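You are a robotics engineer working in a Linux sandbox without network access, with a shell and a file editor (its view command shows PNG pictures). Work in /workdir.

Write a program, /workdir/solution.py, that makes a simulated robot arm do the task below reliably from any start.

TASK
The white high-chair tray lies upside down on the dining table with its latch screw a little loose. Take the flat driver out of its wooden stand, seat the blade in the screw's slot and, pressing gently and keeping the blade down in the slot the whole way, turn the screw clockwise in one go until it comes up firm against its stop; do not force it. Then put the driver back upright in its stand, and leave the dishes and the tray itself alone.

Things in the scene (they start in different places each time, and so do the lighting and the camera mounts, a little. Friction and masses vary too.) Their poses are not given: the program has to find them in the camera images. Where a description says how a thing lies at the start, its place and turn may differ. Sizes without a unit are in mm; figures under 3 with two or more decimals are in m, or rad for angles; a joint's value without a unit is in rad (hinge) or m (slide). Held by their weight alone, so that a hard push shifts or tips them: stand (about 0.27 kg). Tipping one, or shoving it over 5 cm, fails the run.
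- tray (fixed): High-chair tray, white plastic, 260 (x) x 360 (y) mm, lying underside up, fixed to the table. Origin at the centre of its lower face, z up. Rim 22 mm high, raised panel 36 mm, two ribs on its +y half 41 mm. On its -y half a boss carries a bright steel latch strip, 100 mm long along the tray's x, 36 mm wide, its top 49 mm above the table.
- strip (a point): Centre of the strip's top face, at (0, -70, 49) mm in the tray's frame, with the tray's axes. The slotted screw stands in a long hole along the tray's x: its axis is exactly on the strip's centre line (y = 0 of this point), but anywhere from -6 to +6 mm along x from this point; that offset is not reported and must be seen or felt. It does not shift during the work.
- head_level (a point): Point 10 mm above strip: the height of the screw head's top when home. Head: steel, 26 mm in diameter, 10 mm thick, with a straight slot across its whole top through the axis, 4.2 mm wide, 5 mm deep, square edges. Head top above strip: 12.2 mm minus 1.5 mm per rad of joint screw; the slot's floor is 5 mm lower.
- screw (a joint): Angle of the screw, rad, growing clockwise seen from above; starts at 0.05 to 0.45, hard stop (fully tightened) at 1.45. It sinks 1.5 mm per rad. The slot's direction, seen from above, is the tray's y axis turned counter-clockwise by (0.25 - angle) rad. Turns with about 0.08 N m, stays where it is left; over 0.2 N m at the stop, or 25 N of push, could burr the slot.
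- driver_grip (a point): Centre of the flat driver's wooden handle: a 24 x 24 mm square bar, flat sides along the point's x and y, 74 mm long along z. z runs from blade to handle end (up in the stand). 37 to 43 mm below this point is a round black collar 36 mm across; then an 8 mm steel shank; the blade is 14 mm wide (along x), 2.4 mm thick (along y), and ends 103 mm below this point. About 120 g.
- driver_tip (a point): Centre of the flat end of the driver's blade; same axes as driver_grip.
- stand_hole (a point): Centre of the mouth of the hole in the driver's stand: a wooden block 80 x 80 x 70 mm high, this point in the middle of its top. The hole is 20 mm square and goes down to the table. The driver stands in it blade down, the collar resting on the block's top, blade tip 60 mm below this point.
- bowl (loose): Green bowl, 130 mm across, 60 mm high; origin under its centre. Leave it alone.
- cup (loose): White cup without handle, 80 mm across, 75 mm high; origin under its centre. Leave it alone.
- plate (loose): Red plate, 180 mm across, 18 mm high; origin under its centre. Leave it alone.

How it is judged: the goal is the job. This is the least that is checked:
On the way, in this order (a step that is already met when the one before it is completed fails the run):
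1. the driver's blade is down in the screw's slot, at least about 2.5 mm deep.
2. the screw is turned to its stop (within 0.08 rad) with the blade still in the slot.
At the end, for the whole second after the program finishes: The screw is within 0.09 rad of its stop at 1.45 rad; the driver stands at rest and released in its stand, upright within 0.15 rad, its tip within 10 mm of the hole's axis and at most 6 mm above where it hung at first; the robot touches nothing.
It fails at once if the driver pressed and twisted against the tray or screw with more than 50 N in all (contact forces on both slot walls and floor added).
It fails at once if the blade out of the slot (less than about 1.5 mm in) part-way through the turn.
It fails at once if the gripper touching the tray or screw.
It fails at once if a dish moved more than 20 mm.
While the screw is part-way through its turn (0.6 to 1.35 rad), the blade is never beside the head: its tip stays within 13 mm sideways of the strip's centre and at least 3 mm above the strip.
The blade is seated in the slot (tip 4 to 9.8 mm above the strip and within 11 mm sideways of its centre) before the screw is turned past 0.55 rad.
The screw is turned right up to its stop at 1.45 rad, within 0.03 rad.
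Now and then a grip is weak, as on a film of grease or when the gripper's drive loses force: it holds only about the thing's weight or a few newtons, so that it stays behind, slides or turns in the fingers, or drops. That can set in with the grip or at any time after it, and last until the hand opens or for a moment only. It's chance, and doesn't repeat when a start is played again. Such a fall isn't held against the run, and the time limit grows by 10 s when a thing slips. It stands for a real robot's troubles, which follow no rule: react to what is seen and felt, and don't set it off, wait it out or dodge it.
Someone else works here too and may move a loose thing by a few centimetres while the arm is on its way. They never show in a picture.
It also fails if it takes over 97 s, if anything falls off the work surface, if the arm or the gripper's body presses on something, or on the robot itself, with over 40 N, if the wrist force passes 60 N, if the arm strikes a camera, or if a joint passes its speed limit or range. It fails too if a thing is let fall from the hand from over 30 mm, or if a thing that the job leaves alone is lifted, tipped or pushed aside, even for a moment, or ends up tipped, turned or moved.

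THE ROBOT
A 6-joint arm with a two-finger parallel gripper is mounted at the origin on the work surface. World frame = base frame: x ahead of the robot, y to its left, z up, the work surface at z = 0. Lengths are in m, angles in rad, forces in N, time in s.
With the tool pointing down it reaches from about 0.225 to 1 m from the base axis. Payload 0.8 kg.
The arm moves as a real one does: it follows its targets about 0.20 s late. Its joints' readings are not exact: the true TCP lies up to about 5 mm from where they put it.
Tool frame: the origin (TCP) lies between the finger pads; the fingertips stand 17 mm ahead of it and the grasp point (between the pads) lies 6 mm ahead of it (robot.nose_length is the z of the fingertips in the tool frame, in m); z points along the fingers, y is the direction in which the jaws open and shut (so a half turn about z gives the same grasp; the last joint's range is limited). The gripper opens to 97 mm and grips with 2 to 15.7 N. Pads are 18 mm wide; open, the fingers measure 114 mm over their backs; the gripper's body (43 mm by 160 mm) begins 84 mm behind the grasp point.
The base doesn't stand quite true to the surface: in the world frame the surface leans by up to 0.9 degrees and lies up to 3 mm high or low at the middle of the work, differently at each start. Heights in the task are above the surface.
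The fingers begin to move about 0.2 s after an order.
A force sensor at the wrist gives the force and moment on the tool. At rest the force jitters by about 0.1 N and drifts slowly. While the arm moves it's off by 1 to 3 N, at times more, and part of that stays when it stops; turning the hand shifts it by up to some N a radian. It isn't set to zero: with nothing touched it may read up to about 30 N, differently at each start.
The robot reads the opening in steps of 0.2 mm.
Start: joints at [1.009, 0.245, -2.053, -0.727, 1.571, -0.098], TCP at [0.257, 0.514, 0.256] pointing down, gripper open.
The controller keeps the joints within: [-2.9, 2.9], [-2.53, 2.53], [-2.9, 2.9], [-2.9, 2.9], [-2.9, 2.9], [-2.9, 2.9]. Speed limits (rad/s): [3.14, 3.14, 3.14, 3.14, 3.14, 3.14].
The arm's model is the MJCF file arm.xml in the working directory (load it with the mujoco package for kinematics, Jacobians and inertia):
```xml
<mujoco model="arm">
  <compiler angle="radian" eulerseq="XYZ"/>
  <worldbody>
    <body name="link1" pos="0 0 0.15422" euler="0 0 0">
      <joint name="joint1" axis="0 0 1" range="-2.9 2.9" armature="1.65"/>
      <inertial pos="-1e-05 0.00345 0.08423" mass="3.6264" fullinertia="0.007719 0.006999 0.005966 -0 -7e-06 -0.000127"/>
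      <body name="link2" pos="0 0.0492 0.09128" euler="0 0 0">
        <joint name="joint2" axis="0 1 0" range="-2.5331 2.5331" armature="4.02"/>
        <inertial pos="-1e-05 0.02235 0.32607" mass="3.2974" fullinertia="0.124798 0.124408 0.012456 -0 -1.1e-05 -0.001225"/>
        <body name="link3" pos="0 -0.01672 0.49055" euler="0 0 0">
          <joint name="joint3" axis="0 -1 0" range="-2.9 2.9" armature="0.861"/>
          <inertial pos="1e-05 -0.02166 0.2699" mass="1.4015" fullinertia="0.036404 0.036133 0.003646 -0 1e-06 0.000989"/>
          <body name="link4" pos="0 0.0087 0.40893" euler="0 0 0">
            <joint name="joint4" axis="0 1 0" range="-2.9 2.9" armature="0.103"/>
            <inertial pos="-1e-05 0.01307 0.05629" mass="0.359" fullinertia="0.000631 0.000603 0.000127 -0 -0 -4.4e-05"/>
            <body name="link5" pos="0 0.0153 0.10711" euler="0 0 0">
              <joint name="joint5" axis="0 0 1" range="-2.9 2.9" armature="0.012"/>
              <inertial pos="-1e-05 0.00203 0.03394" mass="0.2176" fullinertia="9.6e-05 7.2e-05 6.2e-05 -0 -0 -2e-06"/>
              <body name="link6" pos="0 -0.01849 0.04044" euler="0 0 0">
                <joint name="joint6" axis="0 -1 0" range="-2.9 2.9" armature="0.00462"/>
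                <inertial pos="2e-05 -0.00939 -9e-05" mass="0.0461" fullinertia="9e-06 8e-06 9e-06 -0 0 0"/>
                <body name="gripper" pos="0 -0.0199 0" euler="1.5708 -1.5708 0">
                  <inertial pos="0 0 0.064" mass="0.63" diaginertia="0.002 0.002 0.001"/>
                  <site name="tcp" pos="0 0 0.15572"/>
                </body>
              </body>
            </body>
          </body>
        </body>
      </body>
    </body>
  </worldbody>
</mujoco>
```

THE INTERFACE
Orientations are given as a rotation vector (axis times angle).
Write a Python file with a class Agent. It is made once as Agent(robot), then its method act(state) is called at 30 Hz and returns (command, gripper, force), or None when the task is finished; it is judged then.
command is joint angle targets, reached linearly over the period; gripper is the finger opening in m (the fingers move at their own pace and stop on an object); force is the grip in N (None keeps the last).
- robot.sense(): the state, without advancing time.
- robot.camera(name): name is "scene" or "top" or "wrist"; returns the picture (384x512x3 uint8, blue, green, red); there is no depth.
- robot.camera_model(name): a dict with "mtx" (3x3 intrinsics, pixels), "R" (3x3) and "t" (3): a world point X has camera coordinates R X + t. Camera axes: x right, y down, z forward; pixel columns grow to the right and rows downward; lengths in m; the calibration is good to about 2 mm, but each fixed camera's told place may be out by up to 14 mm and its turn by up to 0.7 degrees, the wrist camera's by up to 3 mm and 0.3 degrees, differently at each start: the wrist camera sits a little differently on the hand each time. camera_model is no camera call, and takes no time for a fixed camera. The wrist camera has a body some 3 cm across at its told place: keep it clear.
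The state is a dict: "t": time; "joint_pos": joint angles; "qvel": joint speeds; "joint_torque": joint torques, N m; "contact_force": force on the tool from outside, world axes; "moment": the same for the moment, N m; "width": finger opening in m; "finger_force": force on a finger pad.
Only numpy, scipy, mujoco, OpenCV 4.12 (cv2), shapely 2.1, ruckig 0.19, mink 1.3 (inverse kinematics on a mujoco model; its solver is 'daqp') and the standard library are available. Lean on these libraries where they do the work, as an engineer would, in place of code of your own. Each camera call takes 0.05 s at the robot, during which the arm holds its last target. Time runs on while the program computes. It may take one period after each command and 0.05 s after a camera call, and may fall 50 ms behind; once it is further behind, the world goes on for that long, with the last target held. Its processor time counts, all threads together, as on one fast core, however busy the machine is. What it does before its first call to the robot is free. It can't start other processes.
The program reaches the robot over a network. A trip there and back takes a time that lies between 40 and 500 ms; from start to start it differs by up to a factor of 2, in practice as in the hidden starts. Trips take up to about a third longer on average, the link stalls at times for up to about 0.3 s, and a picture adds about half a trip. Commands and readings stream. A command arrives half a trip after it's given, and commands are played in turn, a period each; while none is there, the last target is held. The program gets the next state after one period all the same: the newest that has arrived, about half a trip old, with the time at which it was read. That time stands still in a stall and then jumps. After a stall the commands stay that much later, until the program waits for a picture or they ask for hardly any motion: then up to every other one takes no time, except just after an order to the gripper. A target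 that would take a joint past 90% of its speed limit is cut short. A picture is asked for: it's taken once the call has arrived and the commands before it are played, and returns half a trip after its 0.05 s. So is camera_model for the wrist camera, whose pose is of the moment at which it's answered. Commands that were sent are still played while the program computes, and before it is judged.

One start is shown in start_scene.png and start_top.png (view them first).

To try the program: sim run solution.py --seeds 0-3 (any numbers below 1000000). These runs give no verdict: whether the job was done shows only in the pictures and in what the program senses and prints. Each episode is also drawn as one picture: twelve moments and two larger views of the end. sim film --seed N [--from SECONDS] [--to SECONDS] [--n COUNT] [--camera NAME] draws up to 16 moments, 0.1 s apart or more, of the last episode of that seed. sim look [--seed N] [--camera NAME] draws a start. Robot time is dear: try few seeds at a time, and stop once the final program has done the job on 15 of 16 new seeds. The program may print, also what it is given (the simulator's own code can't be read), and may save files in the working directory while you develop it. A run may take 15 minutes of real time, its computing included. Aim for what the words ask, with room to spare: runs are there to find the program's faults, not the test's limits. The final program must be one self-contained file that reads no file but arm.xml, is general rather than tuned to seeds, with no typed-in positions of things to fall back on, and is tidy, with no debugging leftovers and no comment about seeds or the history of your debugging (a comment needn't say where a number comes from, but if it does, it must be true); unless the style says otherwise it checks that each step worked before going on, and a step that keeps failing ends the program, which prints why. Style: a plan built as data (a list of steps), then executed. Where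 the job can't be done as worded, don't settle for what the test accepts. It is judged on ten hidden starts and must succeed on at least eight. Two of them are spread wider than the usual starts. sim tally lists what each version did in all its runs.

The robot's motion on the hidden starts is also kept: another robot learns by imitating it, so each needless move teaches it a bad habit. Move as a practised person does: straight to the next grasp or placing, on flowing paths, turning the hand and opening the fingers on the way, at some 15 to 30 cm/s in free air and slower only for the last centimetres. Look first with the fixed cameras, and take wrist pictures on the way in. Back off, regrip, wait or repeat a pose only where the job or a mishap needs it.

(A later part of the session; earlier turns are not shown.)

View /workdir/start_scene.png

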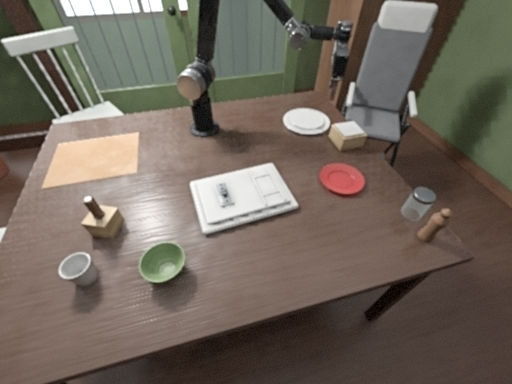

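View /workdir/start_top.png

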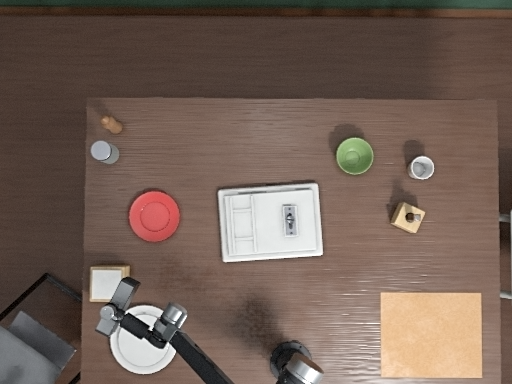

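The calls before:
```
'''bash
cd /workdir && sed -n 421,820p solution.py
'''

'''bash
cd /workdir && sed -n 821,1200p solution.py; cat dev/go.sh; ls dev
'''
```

```text
    pixel = cv2.minMaxLoc(cv2.matchTemplate(flat.mean(axis=2), template, cv2.TM_CCOEFF_NORMED))[3]
    centre = to_world(np.add(pixel, (55, 23)))
    ray = (centre - view.camera.p) / (centre - view.camera.p)[2]
    options = [[*(centre + rough.R @ (along, across, 0) + up * ray), rough.yaw + turn]
               for along, across, up, turn in grid(np.arange(-0.005, 0.0051, 0.001), np.arange(-0.003, 0.0031, 0.001),
                                                   np.arange(-0.012, 0.0121, 0.006), [-0.03, 0, 0.03])]
    scores = view.darkness([upright(x[:3], x[3]).place(STRIP_EDGES) for x in options], 30, 1.5)
    return refine_strip(view, options[np.argmax(scores)], [0.003, 0.003, 0.006, 0.05], [2.5, 2, 1.5])


def slot_pose(offset, angle):
    """The middle of the slot's mouth in the strip's frame, x along the slot."""
    return upright([offset, 0, HEAD_TOP - SCREW_PITCH * angle], np.pi / 2 + SLOT_SQUARE - angle)


def find_slot(view, strip):
    """The screw's offset along the strip and its angle, from the dark slot in its bright head."""
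    view = view.in_frame(strip)
    half = SLOT_WIDTH / 2

    def brightness(options, sides):
        band = np.vstack([line([-0.009, y, 0], [0.009, y, 0], 10) for y in sides])
        points = np.array([slot_pose(*option).place(band)[:, :3] for option in options])
        return np.log(view.sample(view.project(points)).mean(axis=2) + 10).mean(axis=1)

    options = grid(np.arange(-0.007, 0.0071, 0.001), np.arange(0, SCREW_STOP + 0.1, 0.1))
    depth = brightness(options, (-0.005, -0.0035, 0.0035, 0.005)) - brightness(options, (-0.001, 0, 0.001))
    walls = np.vstack([line([-0.01, -half, 0], [0.01, -half, 0], 16), line([0.01, half, 0], [-0.01, half, 0], 16)])
    x, matched = view.fit(lambda x: slot_pose(*x).place(walls), options[np.argmax(depth)], [0.002, 0.1], [2, 1.5], True)
    return x if matched > 0.75 else None


def slipped(held, slide, pivot):
    """A held driver's pose after it slid along its axis and pivoted between the pads."""
    return held @ Pose(PAD_MIDDLE * UP, rot([0, pivot, 0])) @ upright(-(PAD_MIDDLE + slide) * UP, 0)


def find_slip(view, held):
    """How far the driver has slid and pivoted from `held`; `view` is in the tool's frame."""
    half = HANDLE_HALF - ROUNDING
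    edges = np.vstack([arc([0, 0, CAP_TOP], CAP_RADIUS, 24, -2, 2),
                       arc([0, 0, COLLAR_LOW], COLLAR_RADIUS - ROUNDING, 20, -1.4, 0.8)]
                      + [line([half, -0.009, z], [half, 0.009, z], 10) for z in (COLLAR_HIGH, HANDLE_END)])

    def refine(guess):
        return view.fit(lambda x: slipped(held, x[0], x[1]).shifted([0, x[2], 0]).place(edges), [*guess, 0],
                        [0.002, 0.02, 0.001], [4, 2, 1.5])

    x, matched = refine((0, 0))
    if matched < 0.7:
        options = grid(np.arange(-0.006, 0.06, 0.001), np.arange(-0.5, 0.5, 0.02))
        scores = view.contrast([slipped(held, *option).place(edges) for option in options], span=2.0)
        other, better = max((refine(options[k]) for k in np.argsort(scores)[-4:]), key=lambda result: result[1])
        if better > matched + 0.1:
            x, matched = other, better
    return x[:2] if matched > 0.4 else None


def find_blade(view, held):
    """The tip's sideways shift from `held`, and the blade's turn from the pads' x (none or a quarter).

    The blade has to be seen against the white tray; `view` is in the tool's frame.
    """
    wide, thin, tall = 0.007, 0.0012, 0.013
    outlines = {
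        0.0: np.vstack([line([0, -thin, 0], [wide, -thin, 0], 6), line([wide, -thin, 0], [wide, thin, 0], 3),
                        line([wide, thin, 0], [wide, thin, tall], 6)]),
        np.pi / 2: np.vstack([line([-thin, -wide, 0], [thin, -wide, 0], 2), line([thin, -wide, 0], [thin, wide, 0], 12),
                              line([thin, wide, 0], [thin, wide, 0.006], 3)])}
    shifts = grid(np.arange(-0.002, 0.0021, 0.0005), np.arange(-0.002, 0.0021, 0.0005), [0])
    results = []
    for turn, edges in outlines.items():
        darker = view.darkness([held.shifted(shift).place(edges) for shift in shifts])
        results.append((darker.max(), turn, shifts[np.argmax(darker)]))
    score, turn, rough = max(results)
    x, matched = view.fit(lambda x: held.shifted([*x, 0]).place(outlines[turn]), rough[:2], [0.001] * 2, [1.5, 1.5], True)
    return (np.array([*x, 0]), turn) if score > min(results)[0] + 3 and matched > 0.6 else None


def lying_pose(x):
    """The tip's pose for a lying driver, from its collar's place, its heading, its tip's rise and its roll.

    Its z runs from blade to handle as ever, and its y is level when it is not rolled.
    """
    R = rz(x[3]) @ rot([0, -np.pi / 2 - x[4], 0]) @ rz(x[5])
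    return Pose(np.array(x[:3]) - R[:, 2] * COLLAR_HIGH, R)


def lying_outline(eye):
    """The edges of a driver that is seen from the side; `eye` is given in the driver's frame."""
    towards = np.arctan2(eye[1], eye[0])
    across = np.array([-np.sin(towards), np.cos(towards), 0])
    half, radius = HANDLE_HALF - ROUNDING, COLLAR_RADIUS - ROUNDING
    edges = np.vstack([box(half, half, COLLAR_HIGH + 0.001, HANDLE_END, eye, 8), line(-0.001 * across, 0.001 * across, 3)]
                      + [line(y * across + 0.017 * UP, y * across + 0.054 * UP, 14) for y in (-0.004, 0.004)])
    sight = eye - edges[:, :3]
    share = ((COLLAR_LOW + COLLAR_HIGH) / 2 - edges[:, 2]) / sight[:, 2]
    behind_collar = (share > 0) & (np.linalg.norm((edges[:, :3] + share[:, None] * sight)[:, :2], axis=1) < radius + 0.002)
    rims = [arc([0, 0, z], radius, 14, towards - 1.5, towards + 1.5) for z in (COLLAR_LOW, COLLAR_HIGH)]
    if eye[2] < 0:
        rims.append(arc([0, 0, COLLAR_LOW], radius, 12, towards + 1.7, towards + 4.6))
    return np.vstack([edges[~behind_collar]] + rims)


def spot_lying_driver(view, near, half):
    """Places and headings that look like an orange handle, a dark collar and a grey shank in a row, best first."""
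    step = 0.002
    flat, to_world = view.plan_view(upright([*near[:2], 0.025], 0), half, step, outside=90.0)
    blue, green, red = cv2.split(flat)
    orange = np.clip((np.minimum(red, green) - blue) / (green + blue + 20) / 0.12, 0, 1) * (red > green + 10)
    grey = 1 - np.clip(abs(red - blue) / (red + blue + 20) / 0.14, 0, 1)
    dark = -np.log(flat.mean(axis=2) + 20)
    y, x = np.mgrid[-40:41, -40:41] * step
    spots = []
    for heading in np.radians(np.arange(0, 360, 10)):
        along, aside = x * np.cos(heading) + y * np.sin(heading), abs(y * np.cos(heading) - x * np.sin(heading))
        handle, shank = (along > -0.066) & (along < -0.006), (along > 0.012) & (along < 0.054)

        def stands_out(cue, part, beside):
            return cv2.filter2D(cue, -1, (part / part.sum() - beside / beside.sum()).astype(np.float32))

        score = (stands_out(orange, handle & (aside < 0.01), handle & (aside > 0.016) & (aside < 0.026))
                 + 0.7 * stands_out(grey, shank & (aside < 0.004), shank & (aside > 0.008) & (aside < 0.016))
                 + 0.7 * np.clip(stands_out(dark, (abs(along - 0.003) < 0.0035) & (aside < 0.016),
                                            (abs(abs(along - 0.003) - 0.012) < 0.004) & (aside < 0.016)), -1, 0.5))
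        _, best, _, pixel = cv2.minMaxLoc(score)
        spots.append((best, heading, to_world(pixel)))
    return sorted(spots, key=lambda spot: -spot[0])


def find_lying_driver(views, near, half):
    """The parameters of `lying_pose`, or None. With one view the height is rough; a second one fixes it."""
    spots = spot_lying_driver(views[-1], near, half)
    eye, views = views[-1].camera.p, [hues(view) for view in views]

    def outlines(x):
        return [lying_outline(view.in_frame(lying_pose(x)).camera.p) for view in views]

    for _, heading, collar in spots[:3]:
        ray, starts = (collar - eye) / (collar - eye)[2], []
        for rise in np.arange(-0.4, 0.75, 0.12):
            options = [[*(collar + (z - collar[2]) * ray + rz(heading) @ (ahead, 0, 0)), heading + swing, rise, 0]
                       for z, swing, ahead in grid(np.arange(0.01, 0.075, 0.005), [-0.09, -0.03, 0.03, 0.09],
                                                   [-0.006, -0.003, 0, 0.003])]
            poses = [lying_pose(x) for x in options]
            scores = sum(view.contrast([pose.place(edges) for pose in poses], 50, 2.0)
                         for view, edges in zip(views, outlines([*collar, heading, rise, 0])))
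            starts.append((scores.max(), options[np.argmax(scores)]))
        fits = []
        for _, x in sorted(starts)[-3:]:
            sights = [(view, lambda x, edges=edges: lying_pose(x).place(edges)) for view, edges in zip(views, outlines(x))]
            fits.append(fit_edges(sights, x, [0.004, 0.004, 0.006, 0.1, 0.1, 0.1], [5, 3, 2, 1.5]))
        x, matched = max(fits, key=lambda fit: fit[1])
        if matched > 0.52:
            return x
    return None


def obstacle_height(points, strip, stand):
    """The height of table, tray, screw or stand under each point, with a margin round them."""
    x, y, _ = ((points - strip.p) @ strip.R).T
    on_tray = (abs(x) < TRAY_SIZE[0] / 2 + 0.005) & (abs(y + STRIP_Y) < TRAY_SIZE[1] / 2 + 0.005)
    on_stand = abs((points - stand.p) @ stand.R)[:, :2].max(axis=1) < STAND_HALF + 0.003
    return np.select([np.hypot(x, y) < 0.024, (abs(x) < 0.06) & (abs(y) < 0.028), on_tray & (y > -STRIP_Y), on_tray, on_stand],
                     [strip.p[2] + HEAD_TOP, strip.p[2], strip.p[2] - STRIP_Z + TRAY_RIBS,
                      strip.p[2] - STRIP_Z + TRAY_PANEL, stand.p[2]], stand.p[2] - STAND_HEIGHT)


# ---------------------------------------------------------------- motion

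class Kinematics:
    def __init__(self):
        self.model = mujoco.MjModel.from_xml_path("arm.xml")
        self.data = mujoco.MjData(self.model)
        self.configuration = mink.Configuration(self.model)
        self.task = mink.FrameTask("tcp", "site", position_cost=1.0, orientation_cost=0.3)

    def forward(self, q):
        self.data.qpos[:] = q
        mujoco.mj_kinematics(self.model, self.data)
        site = self.data.site("tcp")
        return Pose(site.xpos.copy(), site.xmat.reshape(3, 3).copy())

    def inverse(self, pose, q):
        """The joint angles near `q` that give `pose`, or None."""
        self.configuration.update(q)
        self.task.set_target(mink.SE3.from_rotation_and_translation(mink.SO3.from_matrix(pose.R), pose.p))
        for _ in range(40):
            if abs(self.task.compute_error(self.configuration)).max() < 1e-5:
                return self.configuration.q.copy()
            velocity = mink.solve_ik(self.configuration, [self.task], 1.0, "daqp", damping=1e-8)
            self.configuration.integrate_inplace(velocity, 1.0)
        return None

    def solve(self, pose):
        """Joint angles for `pose` with the elbow up and the wrist unflipped, wherever the arm is now; or None."""
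        base = np.arctan2(pose.p[1], pose.p[0])
        q = self.inverse(pose, np.array([base, 0.4, -2.1, -0.9, np.pi / 2, np.clip(wrap(base - pose.yaw), -2.7, 2.7)]))
        return q if q is not None and abs(q).max() < 2.85 else None

    def wrist_height(self, q):
        self.forward(q)
        return self.data.body("link4").xpos[2]


Leg = namedtuple("Leg", "pose speed blend", defaults=(FAST, 0.0))


def path(start, legs):
    """Poses, one per period, along jerk-limited legs; each begins `blend` before the last one ends."""
    strokes, origin, tick = [], start, 0
    for leg in legs:
        shift, turn = leg.pose.p - origin.p, rotvec(leg.pose.R @ origin.R.T)
        length = max(np.linalg.norm(shift), 0.2 * np.linalg.norm(turn), 1e-5)
        limits, profile = ruckig.InputParameter(1), ruckig.Trajectory(1)
        limits.target_position, limits.max_velocity = [length], [leg.speed]
        limits.max_acceleration, limits.max_jerk = [0.7], [3.0]
        ruckig.Ruckig(1).calculate(limits, profile)
        times = np.minimum(np.arange(0, profile.duration + DT, DT), profile.duration)
        share = np.array([profile.at_time(t)[0][0] for t in times]) / length
        strokes.append((tick, share, shift, turn))
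        tick += int(np.searchsorted(share, 1 - 1e-9 - leg.blend / length))
        origin = leg.pose
    for tick in range(1, max(begin + len(share) for begin, share, _, _ in strokes)):
        p, R = start
        for begin, share, shift, turn in strokes:
            done = share[min(max(tick - begin, 0), len(share) - 1)]
            p, R = p + done * shift, rot(done * turn) @ R
        yield Pose(p, R)


Reading = namedtuple("Reading", "tool lift moment width grip")


class Agent:
    def __init__(self, robot):
        self.robot, self.kinematics = robot, Kinematics()
        self.state = self.q = self.command = None
        self.opening = OPEN
        self.widest = 0.0           # beyond this opening the handle has turned in the fingers
        self.readings = deque(maxlen=30)
        self.free_readings = []     # taken with the hand pointing down and nothing touched
        self.no_load = 0.0          # the vertical force read with nothing touched
        self.mtx = self.mount = None        # the wrist camera and its pose in the tool's frame
        self.calibrated = False
        self.stand = self.driver = self.strip = self.screw = None
        self.held = None            # the driver's tip in the tool's frame, x across the pads
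        self.blade_turn = 0.0       # of the blade from that x
        self.lost_at = self.lying = None
        self.tight = False
        self.failures = Counter()
        self.program = self.execute()

    def act(self, state):
        self.state = state
        self.readings.append(Reading(self.kinematics.forward(state["joint_pos"]), state["contact_force"][2],
                                     state["moment"], state["width"], state["finger_force"]))
        try:
            next(self.program)
        except StopIteration:
            return None
        return self.q, self.opening, GRIP_FORCE

    def execute(self):
        self.q, self.command = np.array(self.state["joint_pos"]), self.tool
        steps = deque(PLAN)
        while steps:
            step = steps.popleft()
            try:
                yield from step(self)
            except Mishap as mishap:
                self.failures[step] += 1
                print(f"{self.state['t']:.1f} s, {step.__name__}: {mishap}")
                if mishap.kind == "fatal" or self.failures[step] >= MAX_TRIES:
                    print(f"Giving up: {step.__name__} cannot be done.")
                    return
                if mishap.kind == "again":
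                    steps.appendleft(step)
                else:
                    remedy, rest = REMEDIES[mishap.kind]
                    steps = deque(remedy if self.tight else remedy + rest)
        print("The screw is tight and the driver is back in its stand.")

    # ------------------------------------------------------------ senses

    @property
    def tool(self):
        return self.readings[-1].tool

    @property
    def slot(self):
        return self.strip @ slot_pose(*self.screw)

    def recent(self, field, n=3):
        return np.mean([getattr(reading, field) for reading in list(self.readings)[-n:]])

    def push(self):
        return self.recent("lift") - self.no_load

    def grip_is_firm(self):
        return self.recent("grip") > 0.6 * GRIP_FORCE and 2 * HANDLE_HALF - 0.0012 < self.recent("width") < self.widest

    def look(self, tolerance=0.004):
        """A wrist view, taken once the arm is within `tolerance` of its target, and the tool's pose in it."""
        yield from self.settle(tolerance)
        picture = self.robot.camera("wrist")
        tool = self.kinematics.forward(self.robot.sense()["joint_pos"])
        return View.of(picture, self.mtx, tool @ self.mount), tool

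    def past_driver(self, view, tool):
        """The view with the held driver and the closed fingers masked out."""
        for radius, heights in ((COLLAR_RADIUS + 0.002, (COLLAR_LOW, HANDLE_END)), (0.008, (0, COLLAR_LOW))):
            rings = np.vstack([arc([0, 0, z], radius, 12) for z in heights])
            view = view.without((tool @ self.held).place(rings)[:, :3])
        fingers = grid([-0.011, 0.011], [-0.022, 0.022], [-0.07, self.robot.nose_length])
        return view.without(fingers @ tool.R.T + tool.p)

    def see_standing_driver(self, view, if_missing="fallen"):
        stand = find_stand(view, self.stand)
        if stand is None:
            raise Mishap("look again", "the stand is not seen")
        self.stand = stand
        driver = find_standing_driver(view, stand)
        if driver is None:
            raise Mishap(if_missing, "the driver is not seen in its stand")
        yaw = stand.yaw if self.driver is None else self.command.yaw
        self.driver = driver @ upright([0, 0, 0], yaw + wrap(driver.yaw - yaw, np.pi / 2) - driver.yaw)

    def see_slip(self, view, tool):
        """Bring `held` up to date; True if the driver has slipped too far to work with."""
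        slip = find_slip(view.in_frame(tool), self.held)
        if slip is None:
            return False
        slide, pivot = slip
        if abs(slide) > 0.002 or abs(pivot) > 0.015:
            self.held = slipped(self.held, slide * (abs(slide) > 0.002), pivot)
        return slide > 0.005 or abs(pivot) > 0.07

    # ------------------------------------------------------------ moves

    def go(self, pose):
        """Command `pose` for one period."""
        q = self.kinematics.inverse(pose, self.q)
        if q is None:
            raise Mishap("fatal", "the pose is out of reach")
        self.q, self.command = q, pose
        yield
        if self.held is not None and self.state["width"] < HANDLE_HALF:
            self.lost_at, self.held = (self.tool @ self.held).p, None
            over_stand = np.linalg.norm((self.lost_at - self.stand.p)[:2]) < 0.03
            raise Mishap("look again" if over_stand else "fallen", "the driver has left the fingers")

    def glide(self, *legs):
        for pose in path(self.command, legs):
            yield from self.go(pose)
            if self.tool.R[2, 2] < -0.999 and self.tool.p[2] > 0.165:
                self.free_readings.append(self.readings[-1])

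    def wait(self, seconds, until=lambda: False):
        for _ in range(round(seconds / DT)):
            if until():
                return True
            yield from self.go(self.command)
        return until()

    def settle(self, tolerance):
        yield from self.wait(2.0, lambda: np.linalg.norm(self.tool.p - self.command.p) < tolerance
                             and np.linalg.norm(rotvec(self.tool.R @ self.command.R.T)) < 10 * tolerance)

    def swing(self, pose):
        """Move to `pose` in joint space, for the large turns of the hand high above the table."""
        goal = self.kinematics.solve(pose)
        if goal is None:
            raise Mishap("fatal", "the pose is out of reach")
        limits, profile = ruckig.InputParameter(6), ruckig.Trajectory(6)
        limits.current_position, limits.target_position = self.q, goal
        limits.max_velocity = [0.5, 0.5, 0.6, 1.0, 1.0, 1.6]
        limits.max_acceleration, limits.max_jerk = 2.5 * np.array(limits.max_velocity), [12.0] * 6
        limits.synchronization = ruckig.Synchronization.Phase
        ruckig.Ruckig(6).calculate(limits, profile)
        for t in np.arange(DT, profile.duration + DT, DT):
            self.q = np.array(profile.at_time(min(t, profile.duration))[0])
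            yield from self.go(self.kinematics.forward(self.q))

    def lift_legs(self, start, height, blend=0.0):
        """Legs for a straight lift after a descent: they allow for the joints' friction, which would drag the tip aside."""
        taut = self.kinematics.forward(self.q + JOINT_SLACK) @ self.command.inverse() @ start
        return [Leg(taut, SLOW, 0.008), Leg(taut.at_height(height), MODERATE, blend)]

    def approach_legs(self, goal):
        """Legs that end on `goal` moving down and a little inwards, so that no joint reverses in the descent from it."""
        return [Leg(goal.shifted(0.012 * UP + 0.003 * outwards(goal.p)), MODERATE, 0.015), Leg(goal, SLOW)]

    def feel_down(self, lowest, lead, force, correction=np.zeros(3)):
        """Descend to the height `lowest`, or until `force` is felt (then the result is True).

        The command never runs more than `lead(height)` ahead of the last reading, which bounds
        the push whatever the link's delay. A sideways `correction` is worked in over the first
        2.5 mm, so that no joint has to reverse against its friction.
        """
```

```text
        start, z, speed = self.command, self.command.p[2], 0.0
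        for _ in range(round(12 / DT)):
            if self.push() > force or z <= lowest:
                break
            room = lead(z) - (self.tool.p[2] - z)
            speed += 0.5 * (max(8 * room, 0) - speed)
            z = max(z - speed * DT, lowest)
            yield from self.go(start.shifted(correction * min((start.p[2] - z) / 0.0025, 1)).at_height(z))
        return self.push() > force

    def open_fingers(self, opening):
        self.opening = opening
        yield from self.wait(2.5, lambda: self.state["width"] > min(opening - 0.002, 0.04))

    def close_fingers(self):
        """Close on the handle; the result tells whether the grip is firm."""
        self.opening, self.widest = 0.0, 2 * HANDLE_HALF + 0.002
        yield from self.wait(2.0, lambda: self.state["width"] < self.widest)
        if not (yield from self.wait(0.4, self.grip_is_firm)):
            return False
        self.widest = self.recent("width") + 0.0013
        return True

    def tool_for(self, tip):
        """The tool's pose that puts the held driver's tip at `tip`; a slight lean in the fingers is left as it is."""
        held = Pose(self.held.p, FLIP) if self.held.R[2, 2] < -np.cos(0.04) else self.held
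        return tip @ held.inverse()

    def tool_in_slot(self, slot):
        """The tool's pose with the blade along `slot`, the way round that leaves the last joint most room."""
        def strain(pose):
            swing = np.arctan2(pose.p[1], pose.p[0]) - np.arctan2(self.command.p[1], self.command.p[0])
            turn = wrap(pose.yaw - self.command.yaw)
            return abs(self.q[5] + swing - turn + SCREW_STOP / 2) + 0.5 * abs(turn)
        return min((self.tool_for(slot @ upright([0, 0, 0], a - self.blade_turn)) for a in (0, np.pi)), key=strain)

    # ------------------------------------------------------------ steps

    def survey(self):
        """Find tray and stand roughly with the top camera."""
        model = self.robot.camera_model("top")
        camera = Pose(np.array(model["t"]), np.array(model["R"])).inverse()
        view = View.of(self.robot.camera("top"), np.array(model["mtx"]), camera)
        model = self.robot.camera_model("wrist")
        self.mtx = np.array(model["mtx"])
        self.mount = (Pose(np.array(model["t"]), np.array(model["R"])) @ self.tool).inverse()
        self.strip, self.stand = find_tray(view, *WORKSPACE), find_block(view, *WORKSPACE, 0.004)
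        yield
        if self.strip is None or self.stand is None:
            raise Mishap("again", "the tray or the stand is not seen from above")

    def locate_driver(self):
        """Bring the open hand over the stand and find the driver in it."""
        self.opening = OPEN
        height = LOOK_HEIGHT + 0.03 * self.failures[Agent.locate_driver]
        over = pointing_down([*self.stand.p[:2], height], (self.driver or self.stand).yaw)
        rise = [Leg(self.command.at_height(LOOK_HEIGHT), MODERATE, 0.02)] if self.command.p[2] < LOOK_HEIGHT - 0.02 else []
        yield from self.glide(*rise, Leg(over))
        view, tool = yield from self.look()
        if not self.calibrated:
            shift = find_pads(view.in_frame(tool), self.state["width"], self.robot.nose_length)
            if shift is not None:
                self.mount, self.calibrated = self.mount.shifted(-shift * (1, 1, 0)), True
                view.camera = tool @ self.mount
        self.see_standing_driver(view)

    def grasp_pose(self):
        middle = (self.driver @ upright(PAD_MIDDLE * UP, 0)).p
        return pointing_down([*middle[:2], self.driver.p[2] + COLLAR_HIGH + FINGER_GAP + self.robot.nose_length],
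                             self.driver.yaw)

    def grasp_driver(self):
        """Lower the fingers round the handle, make sure that it is still there, and close them."""
        yield from self.open_fingers(OPEN)
        grasp = self.grasp_pose()
        over = grasp.at_height(max(self.command.p[2] - 0.02, grasp.p[2]))
        yield from self.glide(Leg(over, MODERATE, 0.02), Leg(grasp, MODERATE))
        view, _ = yield from self.look(0.003)
        self.see_standing_driver(view, if_missing="look again")
        if np.linalg.norm(self.grasp_pose().p - grasp.p) > 0.003:
            yield from self.glide(Leg(self.grasp_pose(), SLOW))
            yield from self.settle(0.002)
        self.opening = 0.0
        yield from self.glide(Leg(pointing_down(self.command.p, self.driver.yaw), SLOW))
        if not (yield from self.close_fingers()):
            raise Mishap("again", "the grip on the handle is not firm")
        tip = self.tool.inverse() @ self.driver
        self.held = Pose(tip.p * (1, 0, 1), rot([0, -tip.R[0, 2], 0]) @ FLIP)
        self.blade_turn = 0.0

    def lift_driver(self):
        """Draw the driver out of the hole and check that it has come along."""
        yield from self.glide(*self.lift_legs(self.command, self.tool_for(self.stand.at_height(CARRY_HEIGHT - 0.015)).p[2]))
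        view, tool = yield from self.look(0.03)
        if self.see_slip(view, tool) or not self.grip_is_firm():
            raise Mishap("slipped in stand", "the driver slips in the fingers")

    def carry_to_screw(self):
        """Stop just short of the screw, where the driver hides nothing and the blade shows against the tray."""
        slot = self.strip @ slot_pose(*(self.screw if self.screw is not None else (0, SLOT_SQUARE)))
        hover = self.tool_in_slot(slot.at_height(CARRY_HEIGHT - 0.015))
        hover = hover.shifted(-(0.045 + 0.012 * (self.failures[Agent.locate_slot] % 2)) * hover.R[:, 0])
        in_slot = (self.command @ self.held).p[2] < STRIP_Z + 0.025
        yield from self.glide(*(self.lift_legs(self.command, hover.p[2], 0.02) if in_slot else []), Leg(hover))

    def locate_slot(self):
        """Find the blade and the slot in one picture."""
        view, tool = yield from self.look()
        if self.see_slip(view, tool):
            raise Mishap("slipped", "the driver has slipped in the fingers")
        strip = find_strip(self.past_driver(view, tool), self.strip)
        if strip is None:
            raise Mishap("missed", "the strip is not seen")
        self.strip = strip
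        blade = find_blade(view.in_frame(tool), self.held)
        screw = find_slot(view, strip)
        if blade is None or screw is None:
            raise Mishap("missed", "the blade or the slot is not seen")
        self.screw, (shift, self.blade_turn) = screw, blade
        if self.recent("width") > 2 * HANDLE_HALF:      # the handle is wedged askew between the pads
            self.blade_turn += find_twist(view.in_frame(tool), self.held, 0.18)
        # The pads centre the driver, so a shift along their y is an error in the camera's mount.
        self.held = self.held.shifted(shift * (1, 0, 0))
        self.mount = self.mount.shifted(-shift * (0, 1, 0))
        self.strip = strip.shifted(-shift[1] * tool.R[:, 1])

    def seat_blade(self):
        """Take a last look from just above the slot, then lower the blade until it presses lightly on the floor."""
        mouth = self.tool_in_slot(self.slot)
        yield from self.glide(*self.approach_legs(mouth.shifted(0.004 * UP + 0.0003 * outwards(mouth.p))))
        view, tool = yield from self.look(0.001)
        self.strip = refine_strip(self.past_driver(view, tool), [*self.strip.p, self.strip.yaw],
                                  [0.002, 0.002, 0.0003, 0.002], [3, 2, 1.5]) or self.strip
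        mouth, across = self.tool_in_slot(self.slot), self.slot.R[:, 1]
        aside = (0, 0, 0.0008, -0.0008)[self.failures[Agent.seat_blade]]
        yield from self.wait(DT)
        self.no_load = self.recent("lift", 5)
        self.free_readings += self.readings
        floor = mouth.p[2] - SLOT_DEPTH
        touched = yield from self.feel_down(floor - FINGER_GAP - 0.003, lambda z: 0.002 if z > floor + 0.0015 else 0.0009,
                                            2.0, across * (across @ (mouth.p - self.command.p) + aside))
        depth = mouth.p[2] - self.tool.p[2]
        if not touched or depth < 0.6 * SLOT_DEPTH:
            raise Mishap("missed", f"the blade stopped {1e3 * depth:.1f} mm into the slot")

    def moment_gauge(self):
        """A function for the mean moment on the tool over the last n readings, less the sensor's yaw-dependent offset."""
        def terms(readings):
            return np.array([(1.0, np.cos(r.tool.yaw), np.sin(r.tool.yaw)) for r in readings])

        def moment(n):
            readings = list(self.readings)[-n:]
            return np.mean([r.moment for r in readings] - terms(readings) @ offset, axis=0)

        offset = np.linalg.lstsq(terms(self.free_readings), [r.moment for r in self.free_readings], rcond=1e-3)[0]
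        return moment

    def turn_screw(self):
        """Turn clockwise, following the screw down and yielding to side loads, until the torque rises at the stop."""
        moment, start, axis = self.moment_gauge(), self.command, self.slot.p
        take_up = BLADE_PLAY + WIND_UP
        to_stop = SCREW_STOP - self.screw[1] + take_up
        turn = speed = sure = 0.0
        shift = -PRESS_SKID * outwards(axis)
        running, regrips = [], 0
        while True:
            turned = turn - wrap(self.tool.yaw - self.command.yaw)
            if self.grip_is_firm():
                sure = turned
            else:
                regrips += 1
                if regrips >= MAX_TRIES:
                    raise Mishap("fatal", "the grip keeps giving way")
                print(f"{self.state['t']:.1f} s, turn_screw: the grip gives way; gripping again with the blade in the slot")
                turn, speed = max(sure - take_up, 0.0), 0.0
                yield from self.regrip_in_slot(start.turned(-turn, axis).shifted(shift))
                continue
            if turned < to_stop - 0.1 and moment(3)[2] > 0.5 * RUNNING_TORQUE:
                running.append(moment(1)[2])
            if not running and take_up + 0.2 < turned < to_stop - 0.1:
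                raise Mishap("missed", "the blade turns without taking the screw along")
            if turned > to_stop - 0.1 and moment(3)[2] > np.median(running[-30:] or RUNNING_TORQUE) + STOP_RISE:
                break
            if turned > to_stop + 0.3:
                raise Mishap("missed", "the stop is not felt")
            speed = min(speed + 1.5 * DT, np.clip(3 * (to_stop - 0.02 - turn), 0.05, 0.6))
            turn += speed * DT
            follow = SCREW_PITCH * speed * (turn > take_up) * np.clip(2.8 - self.push() / PRESS, 0, 1)
            sink = follow + 0.0004 * np.clip(PRESS - self.push(), 0, 4)
            side_load = np.cross(UP, moment(3)) / SENSOR_LEVER
            shift = shift + DT * (0.0002 * side_load - sink * UP)
            shift[:2] = np.clip(shift[:2], -0.003, 0.003)
            yield from self.go(start.turned(-turn, axis).shifted(shift))
        self.tight = True
        print(f"{self.state['t']:.1f} s, turn_screw: the stop is felt, {turned - to_stop:+.2f} rad from where it was expected")

    def regrip_in_slot(self, pose):
        """Open the fingers just enough to renew the grip; they keep the driver upright in the slot."""
        yield from self.glide(Leg(pose, SLOW))
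        yield from self.settle(0.002)
        self.opening = 2 * HANDLE_HALF + 0.009
        yield from self.wait(1.5, lambda: self.state["width"] > self.opening - 0.002 and self.recent("grip") < 0.5)
        yield from self.close_fingers()

    def carry_to_stand(self):
        """Bring the driver over the stand; if it is in the slot, ease the blade off the walls and lift it out first."""
        hover = self.tool_for(upright([*self.stand.p[:2], CARRY_HEIGHT], self.driver.yaw))
        hover = hover.shifted(-0.012 * hover.R[:, 0])
        legs = []
        if (self.command @ self.held).p[2] < STRIP_Z + 0.025:
            eased = self.command.turned(BLADE_PLAY, self.slot.p)
            legs = [Leg(eased, SLOW, 0.01)] + self.lift_legs(eased, hover.p[2], 0.03)
        yield from self.glide(*legs, Leg(hover))

    def locate_hole(self):
        """Look again for the stand, which may have been moved, and for the driver in the fingers."""
        view, tool = yield from self.look()
        self.see_slip(view, tool)
        stand = find_stand(self.past_driver(view, tool), self.stand)
        if stand is None:
            yield from self.glide(Leg(self.command.shifted(0.03 * (UP - self.command.R[:, 0])), MODERATE))
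            raise Mishap("again", "the stand is not seen")
        self.stand = stand

    def insert_driver(self):
        """Feel the blade into the hole and lower the collar onto the stand."""
        mouth = self.tool_for(upright(self.stand.p, self.driver.yaw))
        self.no_load = self.recent("lift", 5)
        if (self.command @ self.held).p[2] > self.stand.p[2]:
            yield from self.glide(*self.approach_legs(mouth.shifted(0.006 * UP)))
            yield from self.settle(0.002)
            if (yield from self.feel_down(mouth.p[2] - 0.011, lambda z: 0.008, 4.0)):
                yield from self.glide(Leg(mouth.shifted(0.04 * UP), MODERATE))
                raise Mishap("hole missed", "the blade has missed the hole")
        yield from self.glide(Leg(mouth.shifted(-(COLLAR_LOW - 0.001) * UP), 0.1))
        yield from self.settle(0.003)

    def release_driver(self):
        """Let go, rise clear of the handle and check that the driver stands in its stand."""
        self.held, self.lost_at = None, self.stand.p
        yield from self.open_fingers(0.07)
        yield from self.glide(Leg(self.command.at_height(LOOK_HEIGHT), MODERATE))
        view, _ = yield from self.look()
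        self.see_standing_driver(view)

    def look_past_fingers(self):
        """A view with the open fingers masked out."""
        view, tool = yield from self.look(0.001)
        for side in (-1, 1):
            finger = grid([-0.012, 0.012], side * (self.state["width"] / 2 + np.array([-0.002, 0.012])),
                          [-0.07, self.robot.nose_length + 0.002])
            view = view.without(finger @ tool.R.T + tool.p)
        return view

    def locate_fallen_driver(self):
        """Search round the place of the fall, then look again from close above the driver."""
        self.opening = OPEN
        yield from self.glide(Leg(self.command.at_height(max(self.command.p[2], LOOK_HEIGHT))))
        for offset in ((0, 0), (0, 0.14), (-0.14, 0), (0, -0.14), (0.14, 0)):
            place = self.lost_at[:2] + offset
            place *= max(1, 0.3 / np.linalg.norm(place))
            yield from self.swing(pointing_down([*place, 0.28], np.arctan2(place[1], place[0])))
            first = yield from self.look_past_fingers()
            lying = find_lying_driver([first], place, 0.26)
            if lying is not None:
                break
        else:
            raise Mishap("look again", "no fallen driver is seen")
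        if self.screw is None and np.linalg.norm(lying[:2] - self.strip.p[:2]) < 0.22:
            yield from self.swing(pointing_down([*self.strip.p[:2], LOOK_HEIGHT], self.strip.yaw))
            self.strip = find_strip((yield from self.look_past_fingers()), self.strip) or self.strip
        base = np.arctan2(lying[1], lying[0])
        yield from self.swing(pointing_down([*lying[:2], 0.18], base - np.clip(wrap(base - lying[3]), -2.7, 2.7)))
        second = yield from self.look_past_fingers()
        lying = find_lying_driver([first, second], lying, 0.1)
        if lying is None:
            raise Mishap("again", "the fallen driver is not seen from close by")
        self.stand = find_stand(second, self.stand) or find_stand(first, self.stand) or self.stand
        self.lying = lying, second

    def plan_pick(self, lying):
        """A slanted grasp on the lying handle that clears its surroundings, and the driver's pose in that grasp.

        The slant lets the hand stand the driver upright afterwards without coming near the table.
        """
        fingers = grid([-0.009, 0, 0.009], [-0.035, -0.024, -0.013, 0.013, 0.024, 0.035],
                       self.robot.nose_length - np.array([0, 0.02, 0.04]))
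        slant = np.clip(0.47 + 0.6 * lying[4], 0.4, 0.85)
        for tilt in (slant, slant - 0.15, slant - 0.3):
            for along, raised, swing in grid([0.108, 0.124, 0.09], [0.005, 0.009], [0, 0.18, -0.18, 0.35, -0.35]):
                driver = lying_pose([*lying[:5], 0])
                middle = (driver @ upright(along * UP, 0)).p
                driver = driver.turned(swing, middle)
                grasp = Pose(middle + raised * UP, rz(lying[3] + swing) @ rot([0, -tilt, 0]) @ FLIP) @ upright(-0.006 * UP, 0)
                points = fingers @ grasp.R.T + grasp.p
                if (points[:, 2] - obstacle_height(points, self.strip, self.stand)).min() < 0.003:
                    continue
                q = self.kinematics.solve(grasp)
                if q is not None and abs(q[5]) < 2.78 and self.kinematics.wrist_height(q) > 0.09:
                    return grasp, grasp.inverse() @ driver
        raise Mishap("fatal", "the driver lies where the fingers cannot reach it safely")

    def pick_fallen_driver(self):
        """Grasp the lying driver by its handle, after a last look from the side, and raise it."""
        lying, earlier = self.lying
        grasp, _ = self.plan_pick(lying)
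        self.opening = 0.052
        yield from self.swing(grasp @ upright(-0.1 * UP, 0))
        view = yield from self.look_past_fingers()
        closer = find_lying_driver([earlier, view], lying, 0.1)
        grasp, held = self.plan_pick(lying if closer is None else closer)
        yield from self.swing(grasp @ upright(-0.07 * UP, 0))
        yield from self.glide(Leg(grasp @ upright(-0.02 * UP, 0), MODERATE))
        yield from self.settle(0.0015)
        yield from self.glide(Leg(grasp, 0.025))
        yield from self.settle(0.0015)
        if not (yield from self.close_fingers()):
            yield from self.open_fingers(0.052)
            yield from self.glide(Leg(grasp @ upright(-0.07 * UP, 0), MODERATE))
            raise Mishap("fallen", "the grip on the fallen driver is not firm")
        self.held = held
        yield from self.glide(Leg(grasp.shifted(0.02 * UP), SLOW, 0.008), Leg(grasp.at_height(0.23), MODERATE))

    def stand_driver_up(self):
        """With the slanted grasp, turn the driver upright, feel for the hole, lower it in and back away."""
        base = np.arctan2(self.stand.p[1], self.stand.p[0])
        mouth = self.tool_for(upright(self.stand.p, base + wrap(self.stand.yaw + np.pi / 4 - base, np.pi / 2)))
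        yield from self.swing(mouth.shifted(0.09 * UP))
        top, margin = mouth.p[2], 0.009
        for x, y in sorted(grid(*[np.arange(-1, 2)] * 2), key=lambda cell: abs(cell).sum()):
            above = mouth.shifted(0.006 * self.stand.R @ (x, y, 0)).at_height(top + margin)
            clear = self.command.at_height(max(self.command.p[2], above.p[2]))
            yield from self.glide(Leg(clear, SLOW), Leg(above, MODERATE))
            yield from self.settle(0.001)
            self.no_load = self.recent("lift", 5)
            if not (yield from self.feel_down(top - margin - 0.005, lambda z: 0.004, 3.0)):
                break
            top, margin = self.tool.p[2], 0.005
        else:
            raise Mishap("fatal", "the hole is not found")
        seated = self.command.at_height(top - COLLAR_LOW + 0.004)
        camera_short = np.clip(0.105 - (seated @ self.mount).p[2], 0, 0.015)
        yield from self.glide(Leg(seated.shifted(camera_short * UP), SLOW))
        yield from self.settle(0.002)
        self.held, self.driver, self.lost_at = None, None, self.stand.p
        yield from self.open_fingers(0.07)
        away = self.command @ upright(-0.05 * UP, 0)
        yield from self.glide(Leg(away, MODERATE, 0.02), Leg(away.at_height(LOOK_HEIGHT + 0.02), MODERATE))


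FETCH = [Agent.locate_driver, Agent.grasp_driver, Agent.lift_driver]
TIGHTEN = [Agent.carry_to_screw, Agent.locate_slot, Agent.seat_blade, Agent.turn_screw]
STOW = [Agent.carry_to_stand, Agent.locate_hole, Agent.insert_driver, Agent.release_driver]
PLAN = [Agent.survey] + FETCH + TIGHTEN + STOW

# For each kind of mishap: the steps that put it right, and those that follow if the screw is not yet tight.
FROM_GRASP = FETCH[1:] + TIGHTEN + STOW
REMEDIES = {
    "look again": ([Agent.locate_driver], FROM_GRASP),
    "slipped in stand": (STOW[2:], FROM_GRASP),
    "slipped": (STOW, FROM_GRASP),
    "hole missed": (STOW[1:], FROM_GRASP),
    "missed": ([], TIGHTEN + STOW),
    "fallen": ([Agent.locate_fallen_driver, Agent.pick_fallen_driver, Agent.stand_driver_up, Agent.locate_driver], FROM_GRASP),
}
#!/bin/bash
# go.sh tag seeds [patch]
cd /workdir; (cat solution.py; echo "TAG='$1'"; cat dev/harness.py; [ -n "$3" ] && cat $3) > run.py; sim run run.py --seeds $2 | grep -v drawn
a0.py
a1.py
a2.py
a3.py
a4.py
a5.py
a6.py
a7.py
a8.py
a9.py
agent.txt
b1.py
b10.py
b11.py
b12.py
b13.py
b14.py
b15.py
b16.py
b17.py
b18.py
b19.py
b2.py
b20.py
b21.py
b3.py
b4.py
b5.py
b6.py
b7.py
b8.py
b9.py
base.py
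drop.py
ed.py
edit1.py
edit10.py
edit11.py
edit12.py
edit2.py
edit3.py
edit4.py
edit5.py
edit6.py
edit7.py
edit8.py
edit9.py
ex1.py
ex2.py
fault.py
go.sh
harness.py
lib.py
p1.py
p2.py
plot.py
probe0.py
show.py
vis.py
```

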